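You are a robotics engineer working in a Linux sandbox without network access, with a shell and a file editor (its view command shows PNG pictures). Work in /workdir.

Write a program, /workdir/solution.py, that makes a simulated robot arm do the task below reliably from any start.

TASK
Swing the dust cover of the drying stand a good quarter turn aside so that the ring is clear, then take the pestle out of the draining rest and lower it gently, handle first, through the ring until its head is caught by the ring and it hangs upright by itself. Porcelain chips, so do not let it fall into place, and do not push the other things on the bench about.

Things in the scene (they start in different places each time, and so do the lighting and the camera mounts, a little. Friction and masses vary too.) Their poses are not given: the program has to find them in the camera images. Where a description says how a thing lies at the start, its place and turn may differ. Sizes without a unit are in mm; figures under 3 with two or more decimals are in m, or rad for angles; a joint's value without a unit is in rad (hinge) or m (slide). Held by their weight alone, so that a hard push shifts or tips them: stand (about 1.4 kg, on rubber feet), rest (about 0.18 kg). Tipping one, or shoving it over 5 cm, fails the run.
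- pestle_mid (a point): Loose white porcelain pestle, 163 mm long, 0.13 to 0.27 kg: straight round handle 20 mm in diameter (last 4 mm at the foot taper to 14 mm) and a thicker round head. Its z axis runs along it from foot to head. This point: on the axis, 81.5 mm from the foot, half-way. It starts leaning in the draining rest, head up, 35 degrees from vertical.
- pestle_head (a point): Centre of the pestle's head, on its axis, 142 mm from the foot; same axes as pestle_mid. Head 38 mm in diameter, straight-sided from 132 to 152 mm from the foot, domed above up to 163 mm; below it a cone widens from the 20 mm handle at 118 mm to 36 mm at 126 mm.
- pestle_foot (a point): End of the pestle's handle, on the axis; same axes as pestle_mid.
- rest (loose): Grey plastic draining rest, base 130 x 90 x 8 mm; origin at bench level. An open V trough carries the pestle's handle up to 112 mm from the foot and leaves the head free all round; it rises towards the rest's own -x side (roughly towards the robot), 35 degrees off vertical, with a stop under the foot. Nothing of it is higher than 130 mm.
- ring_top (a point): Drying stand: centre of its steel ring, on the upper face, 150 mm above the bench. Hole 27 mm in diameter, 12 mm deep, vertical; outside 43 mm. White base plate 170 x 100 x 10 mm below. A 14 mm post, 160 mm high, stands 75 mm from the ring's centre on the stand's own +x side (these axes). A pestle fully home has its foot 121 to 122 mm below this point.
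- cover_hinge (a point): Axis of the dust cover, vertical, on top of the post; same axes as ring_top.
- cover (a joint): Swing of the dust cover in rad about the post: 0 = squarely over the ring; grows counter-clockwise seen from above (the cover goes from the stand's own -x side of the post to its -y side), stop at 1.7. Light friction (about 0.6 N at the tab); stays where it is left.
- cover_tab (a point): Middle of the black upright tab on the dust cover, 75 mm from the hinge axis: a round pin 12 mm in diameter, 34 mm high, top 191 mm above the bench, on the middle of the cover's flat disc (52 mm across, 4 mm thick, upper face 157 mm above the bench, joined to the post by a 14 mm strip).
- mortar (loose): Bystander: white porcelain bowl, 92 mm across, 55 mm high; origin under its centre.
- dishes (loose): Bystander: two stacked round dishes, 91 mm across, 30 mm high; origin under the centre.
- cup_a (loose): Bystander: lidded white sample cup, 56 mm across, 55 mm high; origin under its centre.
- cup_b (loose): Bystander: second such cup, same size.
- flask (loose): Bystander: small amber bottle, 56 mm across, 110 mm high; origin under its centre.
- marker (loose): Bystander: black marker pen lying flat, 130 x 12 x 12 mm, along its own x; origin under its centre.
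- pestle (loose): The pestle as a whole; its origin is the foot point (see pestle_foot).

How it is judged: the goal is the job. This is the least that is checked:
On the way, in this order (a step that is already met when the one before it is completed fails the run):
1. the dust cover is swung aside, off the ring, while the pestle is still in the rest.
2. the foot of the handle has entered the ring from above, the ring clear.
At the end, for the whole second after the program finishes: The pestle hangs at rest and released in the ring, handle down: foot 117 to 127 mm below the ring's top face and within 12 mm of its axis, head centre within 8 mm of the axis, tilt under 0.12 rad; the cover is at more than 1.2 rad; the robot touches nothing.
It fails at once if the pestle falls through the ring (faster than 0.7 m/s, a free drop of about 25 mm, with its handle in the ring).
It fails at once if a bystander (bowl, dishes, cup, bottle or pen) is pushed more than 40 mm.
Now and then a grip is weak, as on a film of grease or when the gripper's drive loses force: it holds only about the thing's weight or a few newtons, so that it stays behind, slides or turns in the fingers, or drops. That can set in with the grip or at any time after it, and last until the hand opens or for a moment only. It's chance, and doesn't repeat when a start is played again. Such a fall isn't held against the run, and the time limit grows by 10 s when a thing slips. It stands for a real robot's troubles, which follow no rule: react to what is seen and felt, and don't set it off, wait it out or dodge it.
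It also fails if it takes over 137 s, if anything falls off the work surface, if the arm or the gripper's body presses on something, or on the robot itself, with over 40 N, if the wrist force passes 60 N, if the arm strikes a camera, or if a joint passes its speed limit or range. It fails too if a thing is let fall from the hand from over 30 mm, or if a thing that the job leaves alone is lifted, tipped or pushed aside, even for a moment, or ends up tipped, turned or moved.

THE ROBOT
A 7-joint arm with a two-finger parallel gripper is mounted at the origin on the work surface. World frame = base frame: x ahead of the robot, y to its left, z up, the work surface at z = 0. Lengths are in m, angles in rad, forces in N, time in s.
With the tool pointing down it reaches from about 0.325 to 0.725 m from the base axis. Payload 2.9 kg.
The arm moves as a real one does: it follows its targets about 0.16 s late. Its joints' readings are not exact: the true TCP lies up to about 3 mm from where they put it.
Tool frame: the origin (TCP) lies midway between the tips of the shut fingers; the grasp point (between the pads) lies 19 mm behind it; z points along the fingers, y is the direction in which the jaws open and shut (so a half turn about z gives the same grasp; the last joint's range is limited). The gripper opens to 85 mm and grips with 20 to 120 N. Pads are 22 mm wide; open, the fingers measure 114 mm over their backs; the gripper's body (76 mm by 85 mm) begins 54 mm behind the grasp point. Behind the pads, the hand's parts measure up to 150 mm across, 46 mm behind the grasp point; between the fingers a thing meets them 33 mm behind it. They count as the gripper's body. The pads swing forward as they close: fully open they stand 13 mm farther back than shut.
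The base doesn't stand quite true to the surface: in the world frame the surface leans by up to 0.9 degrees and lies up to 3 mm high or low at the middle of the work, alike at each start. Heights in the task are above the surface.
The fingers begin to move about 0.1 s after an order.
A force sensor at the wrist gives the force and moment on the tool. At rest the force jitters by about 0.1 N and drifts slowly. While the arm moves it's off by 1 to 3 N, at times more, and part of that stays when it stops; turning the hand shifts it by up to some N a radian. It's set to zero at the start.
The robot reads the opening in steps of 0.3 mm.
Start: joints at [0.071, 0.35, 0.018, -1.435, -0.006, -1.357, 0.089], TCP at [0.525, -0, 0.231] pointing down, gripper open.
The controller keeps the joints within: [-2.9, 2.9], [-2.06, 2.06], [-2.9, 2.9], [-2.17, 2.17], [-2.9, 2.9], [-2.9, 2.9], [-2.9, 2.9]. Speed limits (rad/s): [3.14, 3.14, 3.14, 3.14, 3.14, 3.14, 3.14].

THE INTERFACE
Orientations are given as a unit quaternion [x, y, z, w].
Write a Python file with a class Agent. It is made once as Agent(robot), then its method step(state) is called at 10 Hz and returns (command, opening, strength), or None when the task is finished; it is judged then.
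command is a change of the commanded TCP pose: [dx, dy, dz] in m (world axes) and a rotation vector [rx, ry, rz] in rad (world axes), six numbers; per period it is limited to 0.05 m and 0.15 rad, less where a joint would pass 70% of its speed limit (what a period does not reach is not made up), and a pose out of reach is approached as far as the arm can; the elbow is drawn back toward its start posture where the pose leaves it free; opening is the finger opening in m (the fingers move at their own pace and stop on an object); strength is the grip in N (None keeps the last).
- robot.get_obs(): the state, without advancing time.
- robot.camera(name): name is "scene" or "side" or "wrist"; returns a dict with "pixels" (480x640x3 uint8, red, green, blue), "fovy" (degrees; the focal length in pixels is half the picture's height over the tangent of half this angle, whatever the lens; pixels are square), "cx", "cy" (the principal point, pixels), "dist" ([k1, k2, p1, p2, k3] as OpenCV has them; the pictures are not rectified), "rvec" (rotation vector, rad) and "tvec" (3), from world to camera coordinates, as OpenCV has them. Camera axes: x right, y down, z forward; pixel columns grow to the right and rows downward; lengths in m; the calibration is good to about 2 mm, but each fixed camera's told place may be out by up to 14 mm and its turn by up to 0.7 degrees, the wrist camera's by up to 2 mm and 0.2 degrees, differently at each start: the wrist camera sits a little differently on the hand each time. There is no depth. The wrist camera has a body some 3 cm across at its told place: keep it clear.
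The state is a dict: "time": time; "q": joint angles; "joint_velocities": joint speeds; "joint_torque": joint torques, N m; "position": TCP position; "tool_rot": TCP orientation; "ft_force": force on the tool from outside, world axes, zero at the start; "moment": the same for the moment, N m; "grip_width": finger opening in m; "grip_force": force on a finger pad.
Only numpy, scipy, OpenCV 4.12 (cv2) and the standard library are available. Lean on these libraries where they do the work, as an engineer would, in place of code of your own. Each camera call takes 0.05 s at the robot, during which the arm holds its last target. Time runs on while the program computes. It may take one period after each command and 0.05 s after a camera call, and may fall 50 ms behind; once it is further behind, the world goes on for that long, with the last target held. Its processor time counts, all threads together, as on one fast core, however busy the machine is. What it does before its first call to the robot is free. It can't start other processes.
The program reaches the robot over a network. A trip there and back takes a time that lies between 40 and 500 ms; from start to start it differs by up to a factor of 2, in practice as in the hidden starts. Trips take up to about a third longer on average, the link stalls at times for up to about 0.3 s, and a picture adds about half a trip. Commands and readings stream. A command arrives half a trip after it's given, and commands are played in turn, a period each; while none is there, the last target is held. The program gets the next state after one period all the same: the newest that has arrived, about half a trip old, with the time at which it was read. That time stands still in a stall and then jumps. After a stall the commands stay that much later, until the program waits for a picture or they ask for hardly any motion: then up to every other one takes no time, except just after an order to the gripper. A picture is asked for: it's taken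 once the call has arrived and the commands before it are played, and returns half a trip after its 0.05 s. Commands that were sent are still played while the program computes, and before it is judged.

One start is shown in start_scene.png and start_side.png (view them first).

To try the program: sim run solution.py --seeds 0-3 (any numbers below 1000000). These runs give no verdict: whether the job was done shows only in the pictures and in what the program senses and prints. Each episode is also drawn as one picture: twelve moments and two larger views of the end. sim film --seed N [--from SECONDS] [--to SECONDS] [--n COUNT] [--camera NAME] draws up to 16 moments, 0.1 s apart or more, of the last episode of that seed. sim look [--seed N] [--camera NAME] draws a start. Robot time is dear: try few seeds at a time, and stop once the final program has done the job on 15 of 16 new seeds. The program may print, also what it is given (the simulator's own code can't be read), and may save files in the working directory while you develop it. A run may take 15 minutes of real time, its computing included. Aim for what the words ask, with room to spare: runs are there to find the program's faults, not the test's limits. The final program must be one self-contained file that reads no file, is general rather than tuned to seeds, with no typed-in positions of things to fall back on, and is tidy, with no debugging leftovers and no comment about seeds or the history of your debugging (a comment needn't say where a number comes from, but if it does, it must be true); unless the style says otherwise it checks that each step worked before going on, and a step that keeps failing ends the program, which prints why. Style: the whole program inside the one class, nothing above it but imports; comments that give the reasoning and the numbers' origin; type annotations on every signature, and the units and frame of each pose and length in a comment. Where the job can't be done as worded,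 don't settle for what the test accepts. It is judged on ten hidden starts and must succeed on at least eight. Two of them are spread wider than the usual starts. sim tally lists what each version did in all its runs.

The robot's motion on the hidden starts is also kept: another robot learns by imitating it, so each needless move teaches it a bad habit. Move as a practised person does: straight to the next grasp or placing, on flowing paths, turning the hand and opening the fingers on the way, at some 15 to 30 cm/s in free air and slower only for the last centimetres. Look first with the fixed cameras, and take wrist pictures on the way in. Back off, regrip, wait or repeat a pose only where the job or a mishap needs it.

View /workdir/start_scene.png

View /workdir/start_side.png

```bash
cd /workdir; ls -la; sim --help; sim run --help; sim look --help; sim film --help; nproc; python3 -V; python3 -c "import matplotlib, PIL"
```

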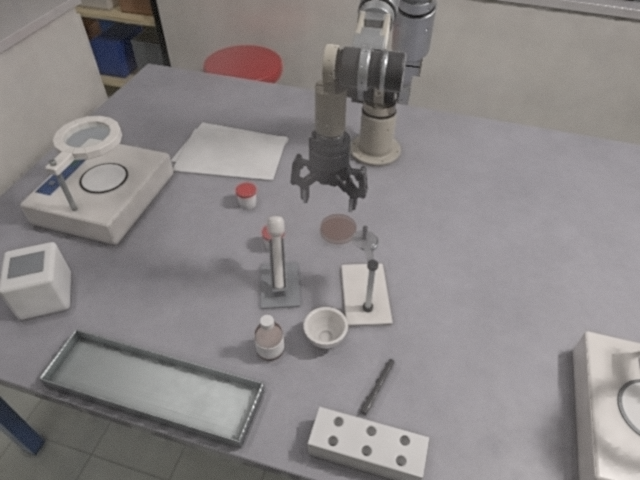

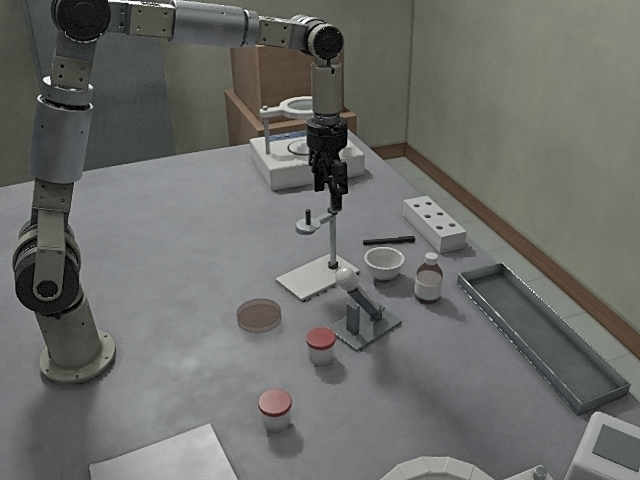

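```text
total 784
drwxr-xr-x  3 agent agent   4096 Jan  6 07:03 .
drwxr-xr-x 23 root  root    4096 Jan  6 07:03 ..
drwxr-xr-x  2 agent agent   4096 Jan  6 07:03 pics
-rw-r--r--  1 agent agent 375443 Jan  1  1970 start_scene.png
-rw-r--r--  1 agent agent 413663 Jan  1  1970 start_side.png
usage: sim [-h] {run,look,film,tally} ...

positional arguments:
  {run,look,film,tally}

options:
  -h, --help            show this help message and exit
usage: sim run [-h] [--seeds SEEDS] [--film] program

positional arguments:
  program

options:
  -h, --help     show this help message and exit
  --seeds SEEDS
  --film
usage: sim look [-h] [--seed SEED] [--camera CAMERA]

options:
  -h, --help       show this help message and exit
  --seed SEED
  --camera CAMERA
usage: sim film [-h] [--seed SEED] [--from START] [--to STOP] [--n N]
                [--camera CAMERA]

options:
  -h, --help       show this help message and exit
  --seed SEED
  --from START
  --to STOP
  --n N
  --camera CAMERA
4
Python 3.13.15
Traceback (most recent call last):
  File "<string>", line 1, in <module>
    import matplotlib, PIL
ModuleNotFoundError: No module named 'matplotlib'
```

```bash
cd /workdir; for s in 0 1 2 3; do sim look --seed $s; done; sim look --seed 0 --camera wrist; ls -la pics; sim tally
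```

```text
picture: /workdir/pics/look_1.png
picture: /workdir/pics/look_2.png
picture: /workdir/pics/look_3.png
picture: /workdir/pics/look_4.png
picture: /workdir/pics/look_5.png
total 1880
drwxr-xr-x 2 agent agent   4096 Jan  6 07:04 .
drwxr-xr-x 3 agent agent   4096 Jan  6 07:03 ..
-rw-r--r-- 1 agent agent 378703 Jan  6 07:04 look_1.png
-rw-r--r-- 1 agent agent 380316 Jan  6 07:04 look_2.png
-rw-r--r-- 1 agent agent 385771 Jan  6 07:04 look_3.png
-rw-r--r-- 1 agent agent 379883 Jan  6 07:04 look_4.png
-rw-r--r-- 1 agent agent 381933 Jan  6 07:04 look_5.png
no runs yet
```

View /workdir/pics/look_5.png

```bash
cd /workdir; python3 -c "
import cv2,numpy as np
im=[cv2.imread(f'pics/look_{i}.png') for i in range(1,5)]
print(im[0].shape)
cv2.imwrite('m.png',np.vstack([np.hstack(im[:2]),np.hstack(im[2:])]))"
```

View /workdir/m.png

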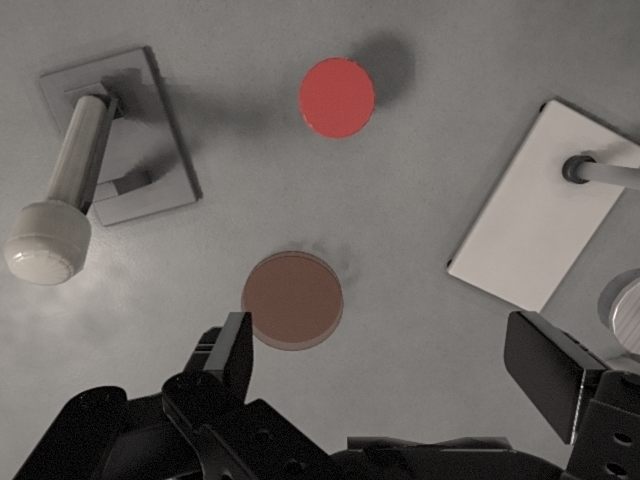

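```text
(480, 640, 3)
```

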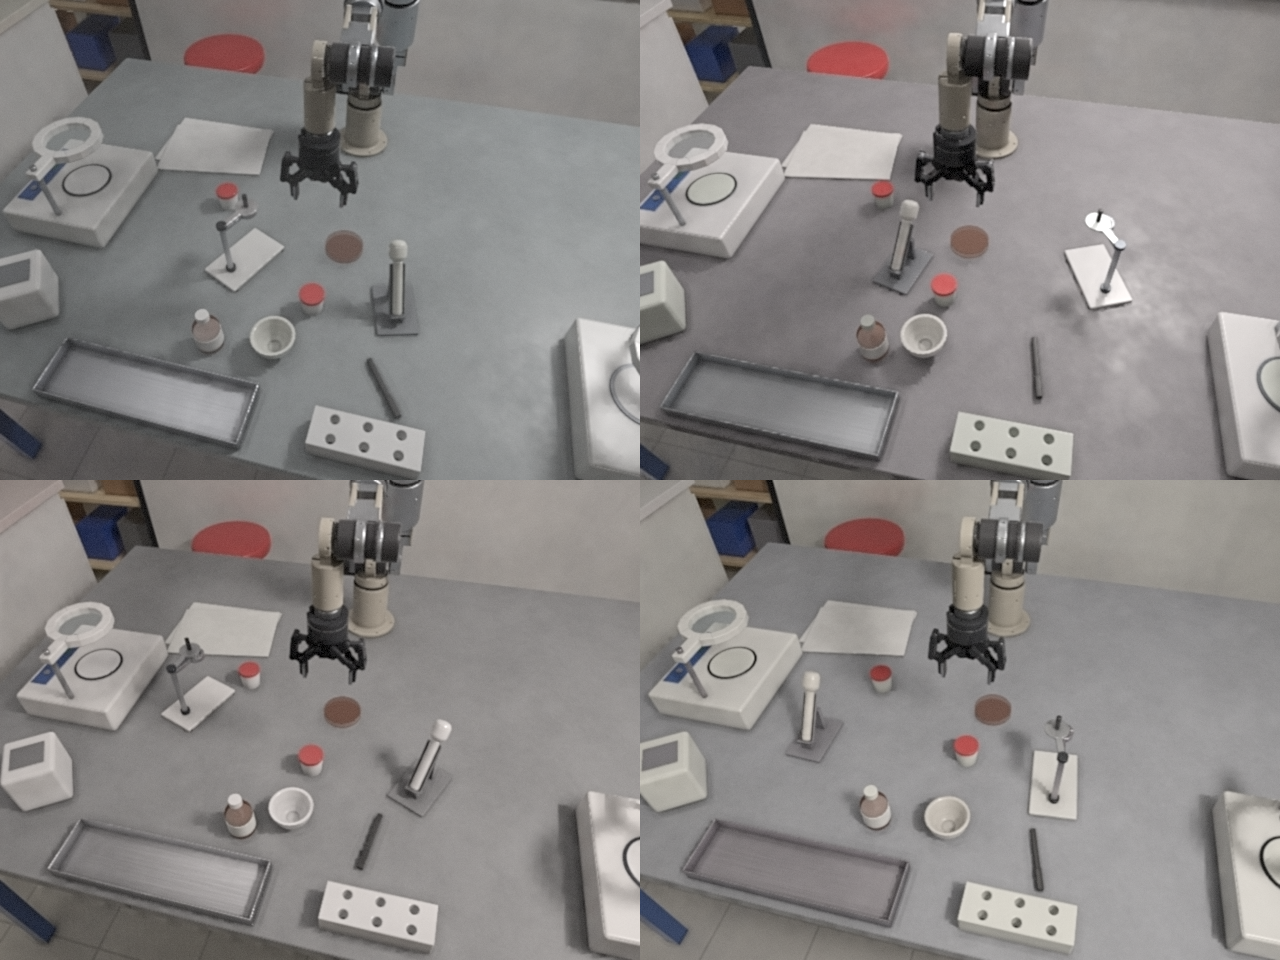

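```bash
cd /workdir; mkdir -p data; cat > probe.py <<'E'
import numpy as np, pickle, os, time
class Agent:
    def __init__(s, robot):
        s.r=robot
    def step(s, st):
        d={'state':st}
        for n in ('scene','side','wrist'):
            d[n]=s.r.camera(n)
            print(n,s.r.get_obs()['time'])
        k=len([f for f in os.listdir('/workdir/data') if f.startswith('start')])
        pickle.dump(d,open(f'/workdir/data/start{k}_{os.getpid()}.pkl','wb'))
        print(k,os.getpid(),st)
        for n in ('scene','side','wrist'):
            print(n,{k:v for k,v in d[n].items() if k!='pixels'})
        return None
E
time sim run probe.py --seeds 0-1; ls data
```

```text
seed 0: ran (2.57 s)
  peaks (forces smoothed over 0.04 s; joint_speed as a share of its limit): {'wrist_N': 0.37, 'joint_speed': 0.0}
  printed:
    scene 0.2667
    side 0.6833
    wrist 1.15
    0 1149 {'time': 0.0, 'q': array([ 0.07512334,  0.34980742,  0.02236394, -1.44125673, -0.00603806,
           -1.35586662,  0.09072281]), 'joint_velocities': array([-0.00508897, -0.00175338, -0.00291696,  0.00064792, -0.00020714,
            0.00101351,  0.00031627]), 'joint_torque': array([-2.95537544e-01, -3.50276460e+01, -1.65244578e+00,  1.22596095e+01,
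           -2.17154175e+00, -2.36688746e-02,  1.50000357e-02]), 'position': array([0.52308156, 0.00427032, 0.22855371]), 'tool_rot': array([ 9.99990450e-01,  3.37951176e-03, -2.69728615e-03, -6.35258928e-04]), 'ft_force': array([0., 0., 0.]), 'moment': array([-0.00348258, -0.00225266, -0.00523835]), 'grip_force': 0.0, 'grip_width': 0.085536}
    scene {'fovy': 51.20121783189641, 'cx': 329.0864664541591, 'cy': 233.74416617121983, 'dist': array([-0.03278771,  0.        ,  0.        ,  0.        ,  0.        ]), 'rvec': array([ 1.58166007,  2.01899915, -0.75663641]), 'tvec': array([ 0.08848379, -0.2638975 ,  1.51339734])}
    side {'fovy': 45.98503234961387, 'cx': 313.7546456946334, 'cy': 250.42815250960868, 'dist': array([-0.16941623,  0.        ,  0.        ,  0.        ,  0.        ]), 'rvec': array([ 2.11643932, -0.34012568,  0.1841315 ]), 'tvec': array([-0.46661984,  0.18310261,  1.07050455])}
    wrist {'fovy': 59.571762087713964, 'cx': 315.3548878025089, 'cy': 242.25999502883053, 'dist': array([0.01927665, 0.        , 0.        , 0.        , 0.        ]), 'rvec': array([-2.08037125,  2.06916327,  0.28684424]), 'tvec': array([0.02301853, 0.46891999, 0.51694916])}
seed 1: ran (2.72 s)
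  peaks (forces smoothed over 0.04 s; joint_speed as a share of its limit): {'wrist_N': 0.37, 'joint_speed': 0.0}
  printed:
    scene 0.325
    side 0.7667
    wrist 1.2833
    1 1150 {'time': 0.0, 'q': array([ 0.0751494 ,  0.34983129,  0.0223276 , -1.44128266, -0.0060307 ,
           -1.35579771,  0.09067132]), 'joint_velocities': array([-4.96249826e-03, -1.43217821e-03, -1.26682151e-03,  1.39614874e-03,
           -9.85732255e-05,  3.56997760e-04,  5.64057183e-04]), 'joint_torque': array([-2.93352746e-01, -3.50113890e+01, -1.64463046e+00,  1.22789616e+01,
           -2.15706025e+00, -1.74250607e-02,  1.47454953e-02]), 'position': array([0.52309028, 0.00426935, 0.2285323 ]), 'tool_rot': array([ 9.99990406e-01,  3.40045604e-03, -2.68767365e-03, -6.33885502e-04]), 'ft_force': array([0., 0., 0.]), 'moment': array([ 0.00516926, -0.01182702,  0.00349914]), 'grip_force': 0.0, 'grip_width': 0.085536}
    scene {'fovy': 51.20121783189641, 'cx': 329.0864664541591, 'cy': 233.74416617121983, 'dist': array([-0.03278771,  0.        ,  0.        ,  0.        ,  0.        ]), 'rvec': array([ 1.608172  ,  1.97735326, -0.75574315]), 'tvec': array([ 0.06755007, -0.28201601,  1.48588645])}
    side {'fovy': 45.98503234961387, 'cx': 313.7546456946334, 'cy': 250.42815250960868, 'dist': array([-0.16941623,  0.        ,  0.        ,  0.        ,  0.        ]), 'rvec': array([ 2.125164  , -0.38149841,  0.16597266]), 'tvec': array([-0.45955341,  0.201311  ,  1.06969575])}
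    wrist {'fovy': 59.571762087713964, 'cx': 315.3548878025089, 'cy': 242.25999502883053, 'dist': array([0.01927665, 0.        , 0.        , 0.        , 0.        ]), 'rvec': array([-2.08032254,  2.06920235,  0.28683328]), 'tvec': array([0.02301063, 0.46891832, 0.51695101])}
2 run
start0_1149.pkl
start1_1150.pkl

real	0m3.344s
user	0m0.017s
sys	0m0.008s
```

```bash
cd /workdir; sed -i '/print/d' probe.py; sim run probe.py --seeds 2-19 | grep -v peaks | tr '\n' ' '; ls data; python3 -c "
import pickle,glob,numpy as np,cv2
from scipy.spatial.transform import Rotation as R
np.set_printoptions(precision=4,suppress=True)
fs=sorted(glob.glob('data/start*'),key=lambda f:int(f.split('_')[1][:-4]))
import os
for i,f in enumerate(fs):
    d=pickle.load(open(f,'rb')); os.rename(f,f'data/s{i}.pkl')
    o=[]
    for n in ('scene','side','wrist'):
        Rm=R.from_rotvec(d[n]['rvec']).as_matrix(); o.append(-Rm.T@d[n]['tvec'])
    Rt=R.from_quat(d['state']['tool_rot']).as_matrix()
    print(i,o,Rt.T@(o[2]-d['state']['position']))
print(Rt.T@Rm.T)
"
```

```text
seed 2: stopped at 0.00 s: the program stopped with an error, or used up its computing time (0.0 s)   printed:     Traceback (most recent call last):       File "/workdir/probe.py", line 12         return None         ^^^^^^     IndentationError: expected an indented block after 'for' statement on line 11 seed 3: stopped at 0.00 s: the program stopped with an error, or used up its computing time (0.0 s)   printed:     Traceback (most recent call last):       File "/workdir/probe.py", line 12         return None         ^^^^^^     IndentationError: expected an indented block after 'for' statement on line 11 seed 4: stopped at 0.00 s: the program stopped with an error, or used up its computing time (0.0 s)   printed:     Traceback (most recent call last):       File "/workdir/probe.py", line 12         return None         ^^^^^^     IndentationError: expected an indented block after 'for' statement on line 11 seed 5: stopped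 at 0.00 s: the program stopped with an error, or used up its computing time (0.0 s)   printed:     Traceback (most recent call last):       File "/workdir/probe.py", line 12         return None         ^^^^^^     IndentationError: expected an indented block after 'for' statement on line 11 seed 6: stopped at 0.00 s: the program stopped with an error, or used up its computing time (0.0 s)   printed:     Traceback (most recent call last):       File "/workdir/probe.py", line 12         return None         ^^^^^^     IndentationError: expected an indented block after 'for' statement on line 11 seed 7: stopped at 0.00 s: the program stopped with an error, or used up its computing time (0.0 s)   printed:     Traceback (most recent call last):       File "/workdir/probe.py", line 12         return None         ^^^^^^     IndentationError: expected an indented block after 'for' statement on line 11 seed 8: stopped at 0.00 s: the program stopped with an error, or used up its computing time (0.0 s)   printed:     Traceback (most recent call last):       File "/workdir/probe.py", line 12         return None         ^^^^^^     IndentationError: expected an indented block after 'for' statement on line 11 seed 9: stopped at 0.00 s: the program stopped with an error, or used up its computing time (0.0 s)   printed:     Traceback (most recent call last):       File "/workdir/probe.py", line 12         return None         ^^^^^^     IndentationError: expected an indented block after 'for' statement on line 11 seed 10: stopped at 0.00 s: the program stopped with an error, or used up its computing time (0.0 s)   printed:     Traceback (most recent call last):       File "/workdir/probe.py", line 12         return None         ^^^^^^     IndentationError: expected an indented block after 'for' statement on line 11 seed 11: stopped at 0.00 s: the program stopped with an error, or used up its computing time (0.0 s)   printed:     Traceback (most recent call last):       File "/workdir/probe.py",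 line 12         return None         ^^^^^^     IndentationError: expected an indented block after 'for' statement on line 11 seed 12: stopped at 0.00 s: the program stopped with an error, or used up its computing time (0.0 s)   printed:     Traceback (most recent call last):       File "/workdir/probe.py", line 12         return None         ^^^^^^     IndentationError: expected an indented block after 'for' statement on line 11 seed 13: stopped at 0.00 s: the program stopped with an error, or used up its computing time (0.0 s)   printed:     Traceback (most recent call last):       File "/workdir/probe.py", line 12         return None         ^^^^^^     IndentationError: expected an indented block after 'for' statement on line 11 seed 14: stopped at 0.00 s: the program stopped with an error, or used up its computing time (0.0 s)   printed:     Traceback (most recent call last):       File "/workdir/probe.py", line 12         return None         ^^^^^^     IndentationError: expected an indented block after 'for' statement on line 11 seed 15: stopped at 0.00 s: the program stopped with an error, or used up its computing time (0.0 s)   printed:     Traceback (most recent call last):       File "/workdir/probe.py", line 12         return None         ^^^^^^     IndentationError: expected an indented block after 'for' statement on line 11 seed 16: stopped at 0.00 s: the program stopped with an error, or used up its computing time (0.0 s)   printed:     Traceback (most recent call last):       File "/workdir/probe.py", line 12         return None         ^^^^^^     IndentationError: expected an indented block after 'for' statement on line 11 seed 17: stopped at 0.00 s: the program stopped with an error, or used up its computing time (0.0 s)   printed:     Traceback (most recent call last):       File "/workdir/probe.py", line 12         return None         ^^^^^^     IndentationError: expected an indented block after 'for' statement on line 11 seed 18: stopped at 0.00 s: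 the program stopped with an error, or used up its computing time (0.0 s)   printed:     Traceback (most recent call last):       File "/workdir/probe.py", line 12         return None         ^^^^^^     IndentationError: expected an indented block after 'for' statement on line 11 seed 19: stopped at 0.00 s: the program stopped with an error, or used up its computing time (0.0 s)   printed:     Traceback (most recent call last):       File "/workdir/probe.py", line 12         return None         ^^^^^^     IndentationError: expected an indented block after 'for' statement on line 11 18 run start0_1149.pkl
start1_1150.pkl
0 [array([1.2042, 0.1716, 0.9425]), array([ 0.1932, -0.9104,  0.7287]), array([0.5913, 0.0257, 0.3706])] [ 0.0676 -0.0212 -0.1424]
1 [array([1.2105, 0.153 , 0.8962]), array([ 0.193 , -0.8971,  0.7443]), array([0.5913, 0.0257, 0.3706])] [ 0.0676 -0.0211 -0.1424]
[[-0.0016 -0.964  -0.2658]
 [ 1.     -0.0016 -0.0003]
 [-0.0002 -0.2658  0.964 ]]
```

```bash
cd /workdir; sed -i "/for n in ('scene','side','wrist'):/{x;s/^/x/;/xx/{x;d};x}" probe.py; cat probe.py; python3 -m py_compile probe.py && sim run probe.py --seeds 2-15 | grep -v peaks | tr '\n' ' '; python3 -c "
import pickle,glob,numpy as np,cv2
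from scipy.spatial.transform import Rotation as R
np.set_printoptions(precision=4,suppress=True)
fs=sorted(glob.glob('data/start*'),key=lambda f:int(f.split('_')[1][:-4]))
import os
for i,f in enumerate(fs):
    d=pickle.load(open(f,'rb')); os.rename(f,f'data/s{i+2}.pkl')
    o=[]
    for n in ('scene','side','wrist'):
        Rm=R.from_rotvec(d[n]['rvec']).as_matrix(); o.append(-Rm.T@d[n]['tvec'])
    Rt=R.from_quat(d['state']['tool_rot']).as_matrix()
    print(i+2,f,o,Rt.T@(o[2]-d['state']['position']))
for n in ('scene','side','wrist'):
    im=[pickle.load(open(f'data/s{i}.pkl','rb'))[n]['pixels'][...,::-1] for i in range(16)]
    im=[cv2.resize(x,(480,360),interpolation=cv2.INTER_AREA) for x in im]
    cv2.imwrite(f'm_{n}.png',np.vstack([np.hstack(im[i:i+4]) for i in range(0,16,4)]))
"
```

```text
import numpy as np, pickle, os, time
class Agent:
    def __init__(s, robot):
        s.r=robot
    def step(s, st):
        d={'state':st}
        for n in ('scene','side','wrist'):
            d[n]=s.r.camera(n)
        k=len([f for f in os.listdir('/workdir/data') if f.startswith('start')])
        pickle.dump(d,open(f'/workdir/data/start{k}_{os.getpid()}.pkl','wb'))
        return None
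seed 2: ran (2.49 s) seed 3: ran (2.76 s) seed 4: ran (2.58 s) seed 5: ran (2.48 s) seed 6: ran (2.99 s) seed 7: ran (2.88 s) seed 8: ran (2.89 s) seed 9: ran (2.6 s) seed 10: ran (2.6 s) seed 11: ran (3.0 s) seed 12: ran (3.47 s) seed 13: ran (2.53 s) seed 14: ran (2.67 s) seed 15: ran (2.53 s) 14 run 2 data/start1_1528.pkl [array([1.2228, 0.1708, 0.9222]), array([ 0.1726, -0.879 ,  0.7336]), array([0.5913, 0.0257, 0.3706])] [ 0.0676 -0.0211 -0.1424]
3 data/start0_1529.pkl [array([1.221 , 0.1844, 0.9205]), array([ 0.1915, -0.8885,  0.7675]), array([0.5913, 0.0257, 0.3706])] [ 0.0676 -0.0211 -0.1424]
4 data/start2_1531.pkl [array([1.2144, 0.1646, 0.925 ]), array([ 0.1716, -0.9013,  0.7541]), array([0.5913, 0.0257, 0.3706])] [ 0.0676 -0.0211 -0.1424]
5 data/start3_1533.pkl [array([1.2195, 0.1934, 0.9289]), array([ 0.2082, -0.9272,  0.7587]), array([0.5913, 0.0257, 0.3706])] [ 0.0676 -0.0211 -0.1424]
6 data/start4_2060.pkl [array([1.2078, 0.1726, 0.9339]), array([ 0.1901, -0.9026,  0.7484]), array([0.5913, 0.0257, 0.3706])] [ 0.0676 -0.0212 -0.1424]
7 data/start5_2063.pkl [array([1.1963, 0.1615, 0.8983]), array([ 0.1728, -0.9105,  0.754 ]), array([0.5913, 0.0257, 0.3706])] [ 0.0676 -0.0212 -0.1424]
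8 data/start7_2066.pkl [array([1.2421, 0.1761, 0.8979]), array([ 0.2055, -0.9137,  0.7729]), array([0.5913, 0.0257, 0.3706])] [ 0.0676 -0.0212 -0.1424]
9 data/start6_2069.pkl [array([1.2069, 0.1833, 0.9116]), array([ 0.2048, -0.8916,  0.749 ]), array([0.5913, 0.0257, 0.3706])] [ 0.0676 -0.0211 -0.1423]
10 data/start8_2592.pkl [array([1.2073, 0.184 , 0.9246]), array([ 0.2096, -0.8852,  0.7733]), array([0.5913, 0.0257, 0.3706])] [ 0.0676 -0.0211 -0.1424]
11 data/start10_2595.pkl [array([1.1975, 0.1904, 0.9216]), array([ 0.2028, -0.9139,  0.78  ]), array([0.5913, 0.0257, 0.3706])] [ 0.0676 -0.0212 -0.1424]
12 data/start11_2598.pkl [array([1.2093, 0.1841, 0.9305]), array([ 0.1734, -0.8873,  0.7677]), array([0.5913, 0.0257, 0.3706])] [ 0.0676 -0.0211 -0.1424]
13 data/start9_2601.pkl [array([1.2245, 0.179 , 0.9276]), array([ 0.1797, -0.9043,  0.7668]), array([0.5913, 0.0257, 0.3706])] [ 0.0676 -0.0211 -0.1424]
14 data/start12_3124.pkl [array([1.2207, 0.1681, 0.9169]), array([ 0.1833, -0.9134,  0.7478]), array([0.5913, 0.0257, 0.3706])] [ 0.0676 -0.0212 -0.1424]
15 data/start13_3127.pkl [array([1.2035, 0.1487, 0.9051]), array([ 0.1874, -0.8948,  0.7609]), array([0.5913, 0.0257, 0.3706])] [ 0.0676 -0.0212 -0.1424]
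```

View /workdir/m_scene.png

View /workdir/m_side.png

View /workdir/m_wrist.png

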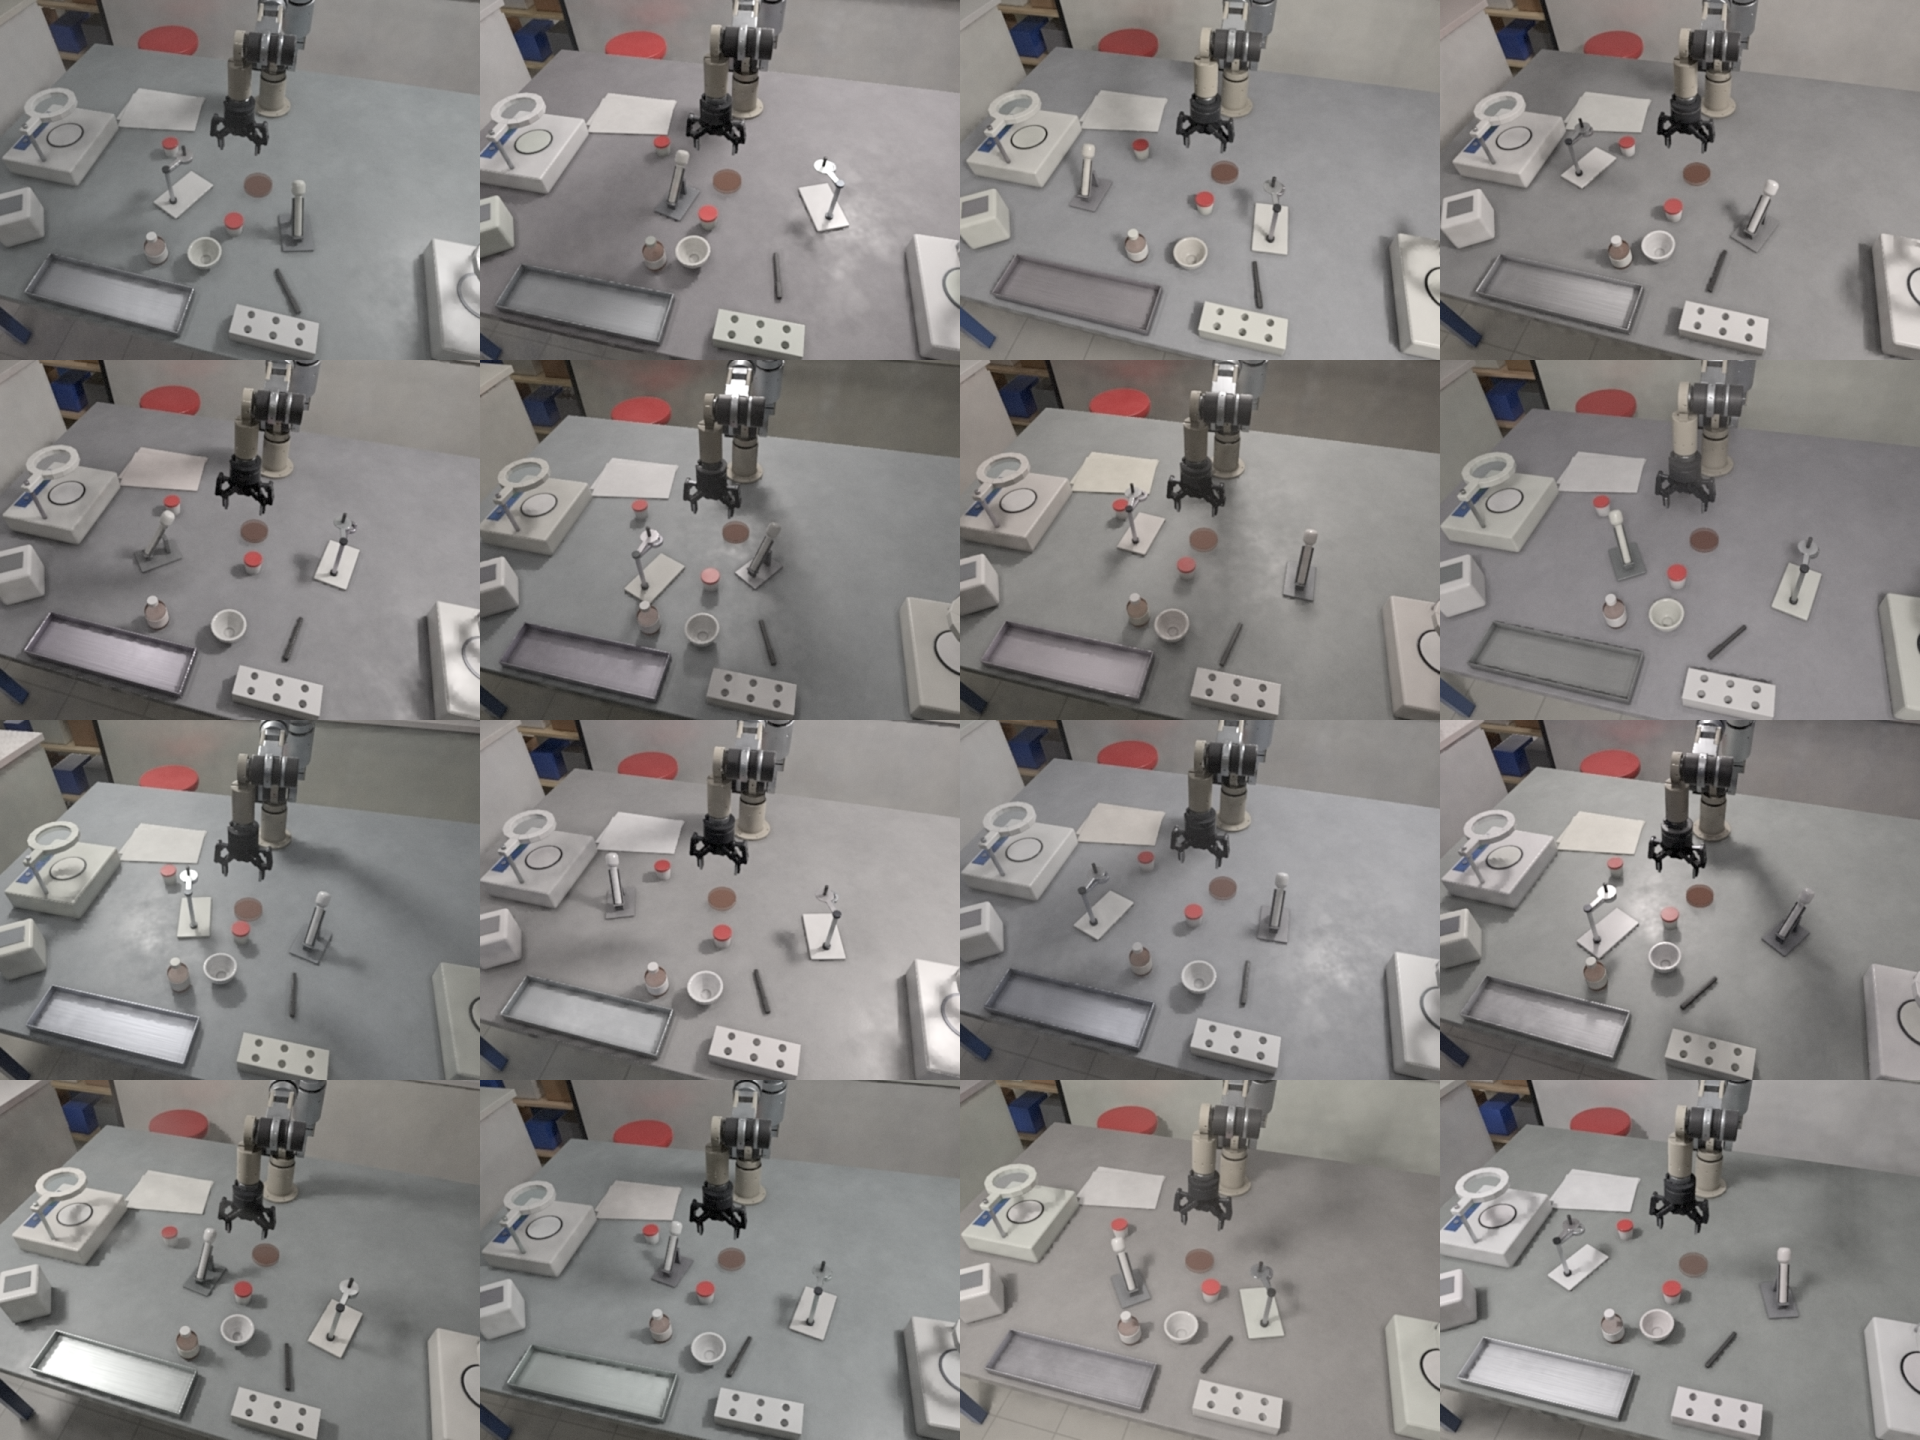

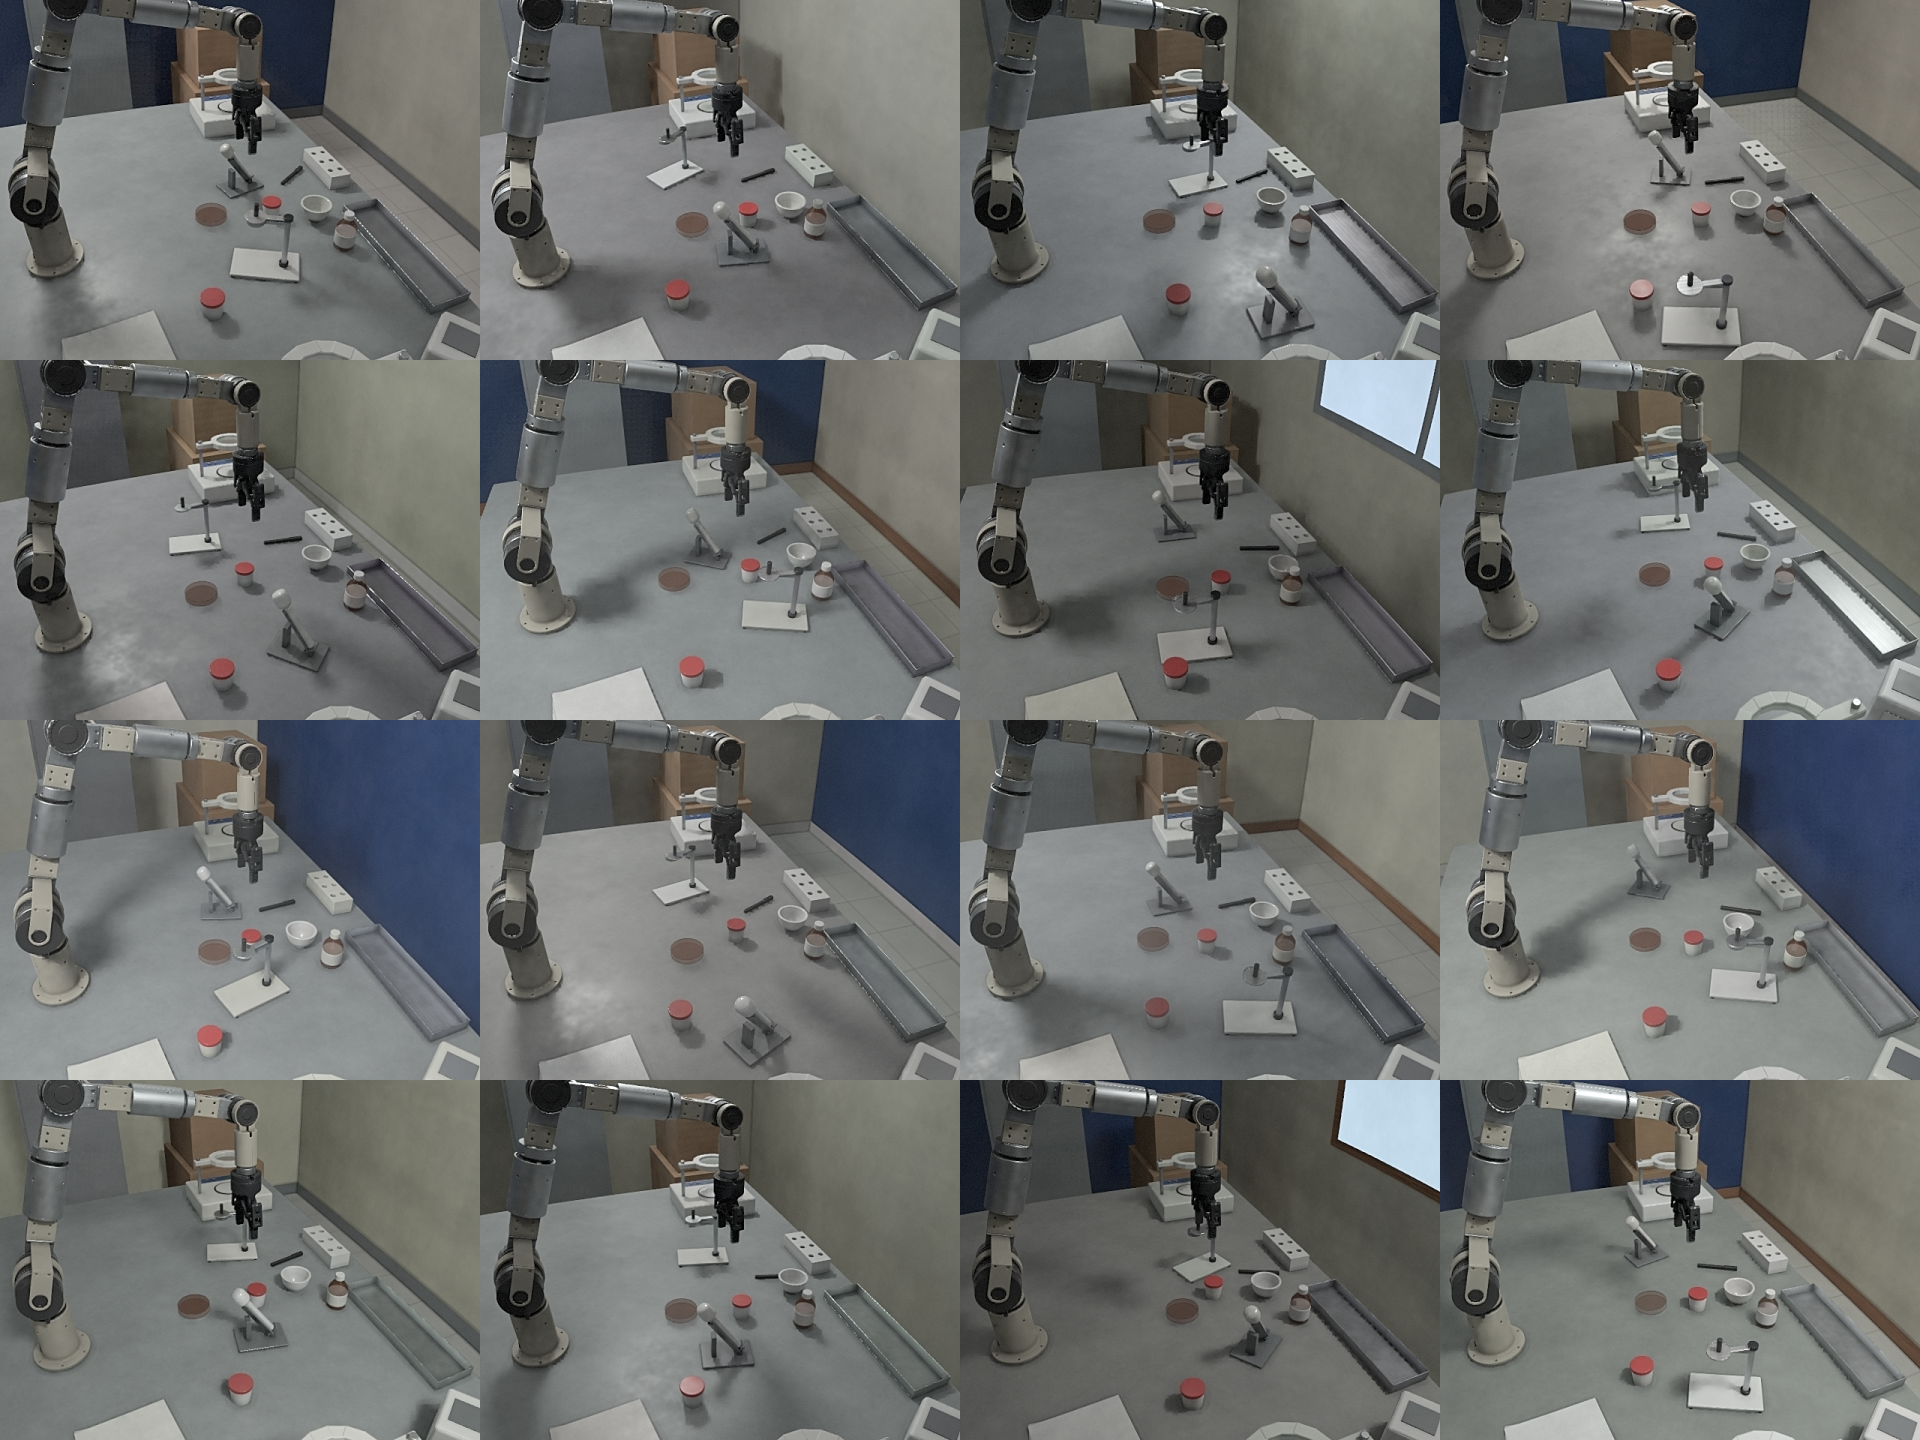

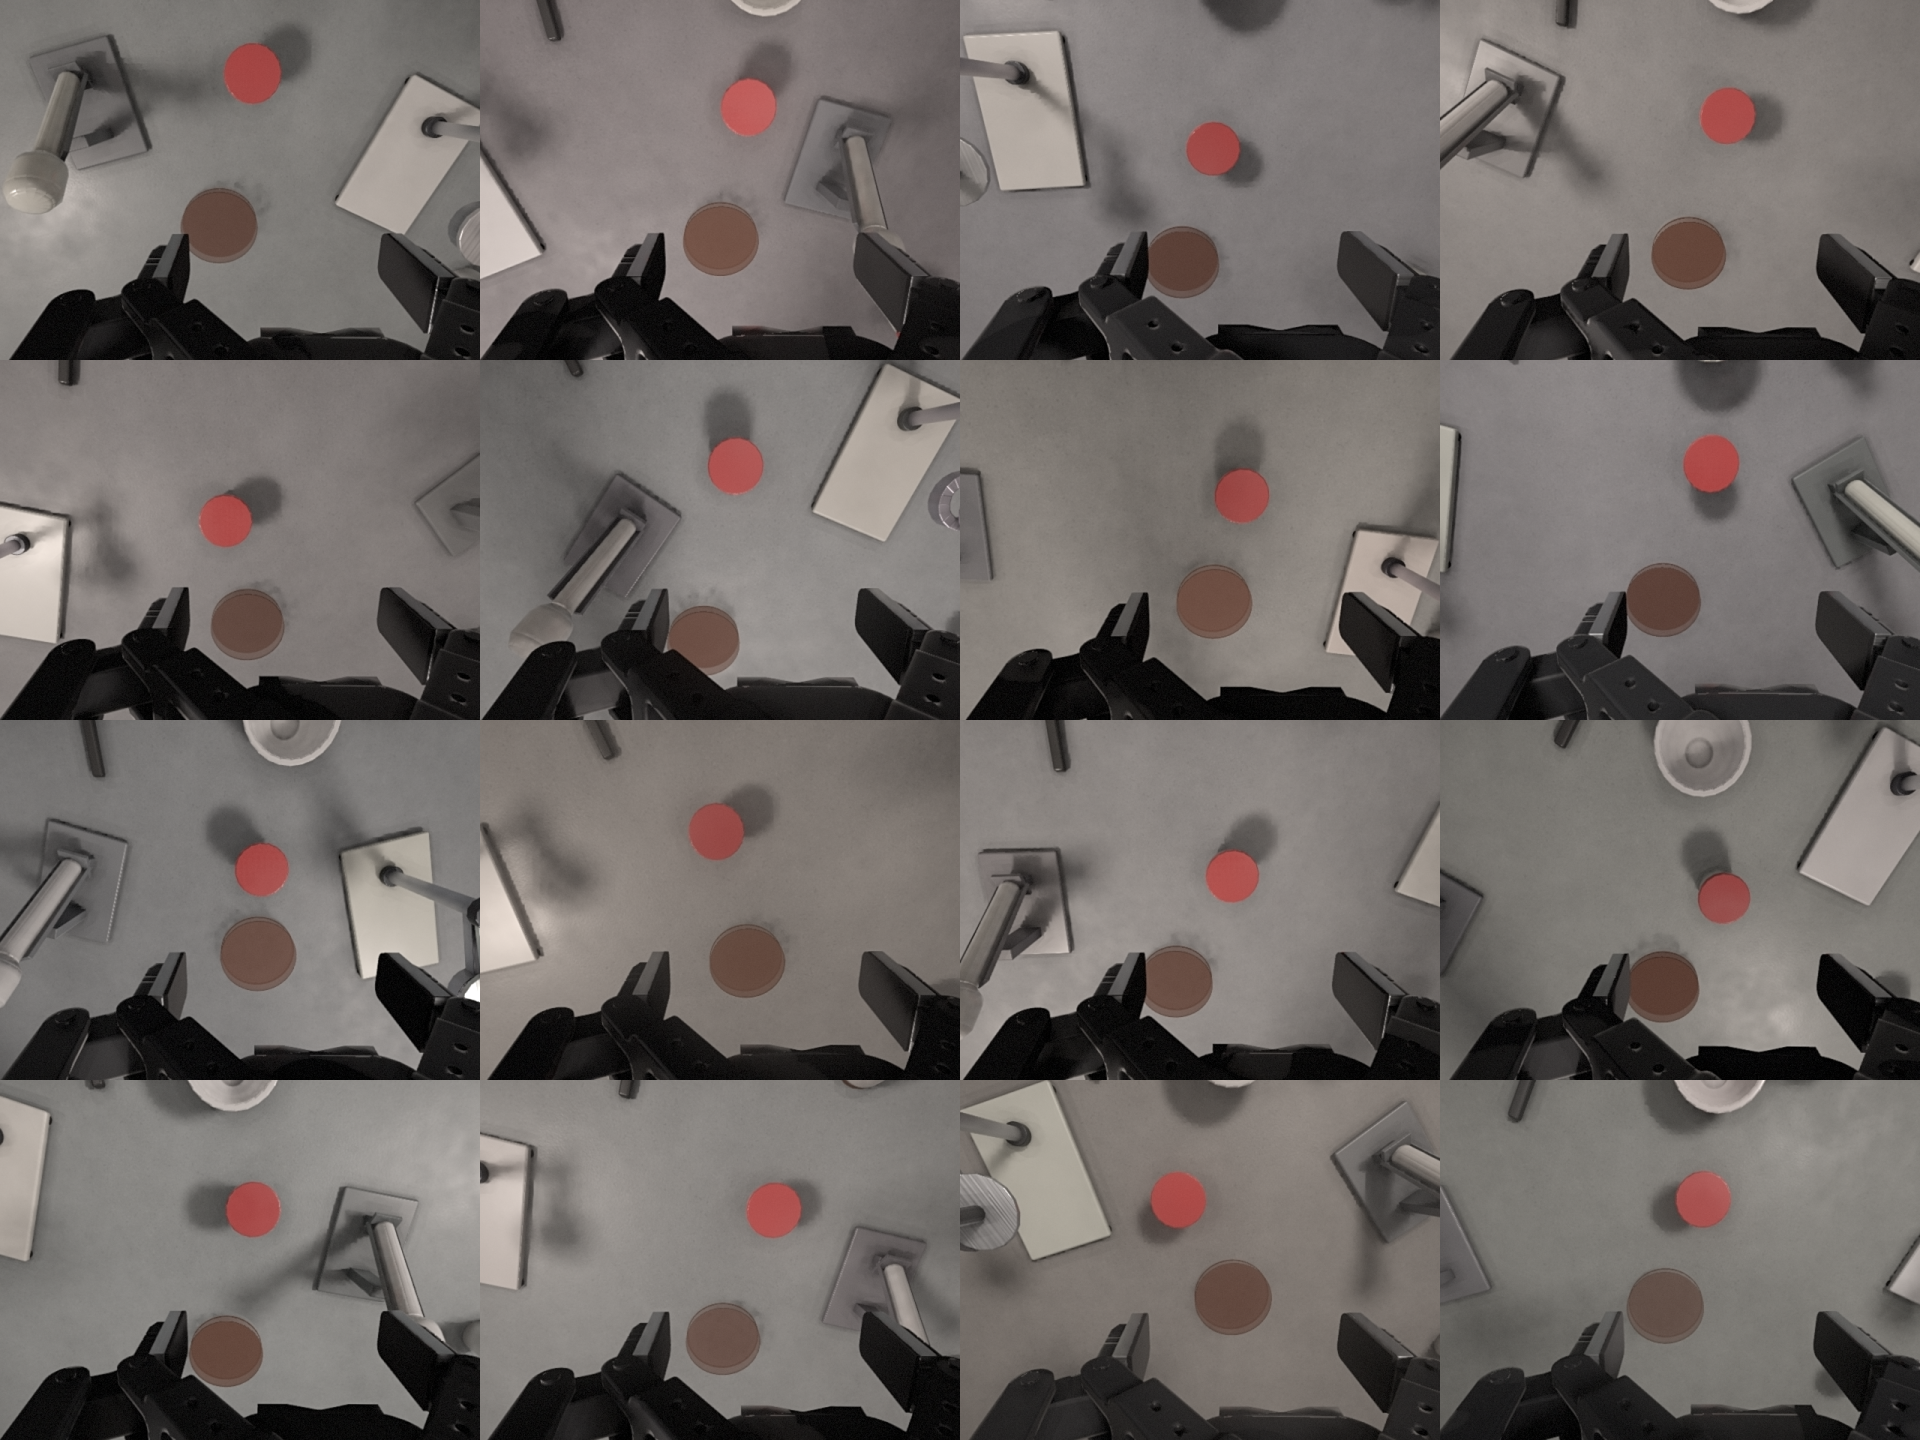

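```bash
cd /workdir; python3 -c "
import pickle,numpy as np,cv2
def crop(i,n,cx,cy,w=70):
    im=pickle.load(open(f'data/s{i}.pkl','rb'))[n]['pixels'][...,::-1]
    return cv2.resize(cv2.getRectSubPix(np.ascontiguousarray(im),(2*w,2*w),(cx,cy)),(630,630),interpolation=cv2.INTER_CUBIC)
a=[crop(3,'side',350,410),crop(15,'side',380,390),crop(2,'side',425,405)]
b=[crop(0,'scene',240,245),crop(0,'scene',397,288),crop(5,'scene',375,260)]
cv2.imwrite('m.png',np.vstack([np.hstack(a),np.hstack(b)]))"
```

View /workdir/m.png

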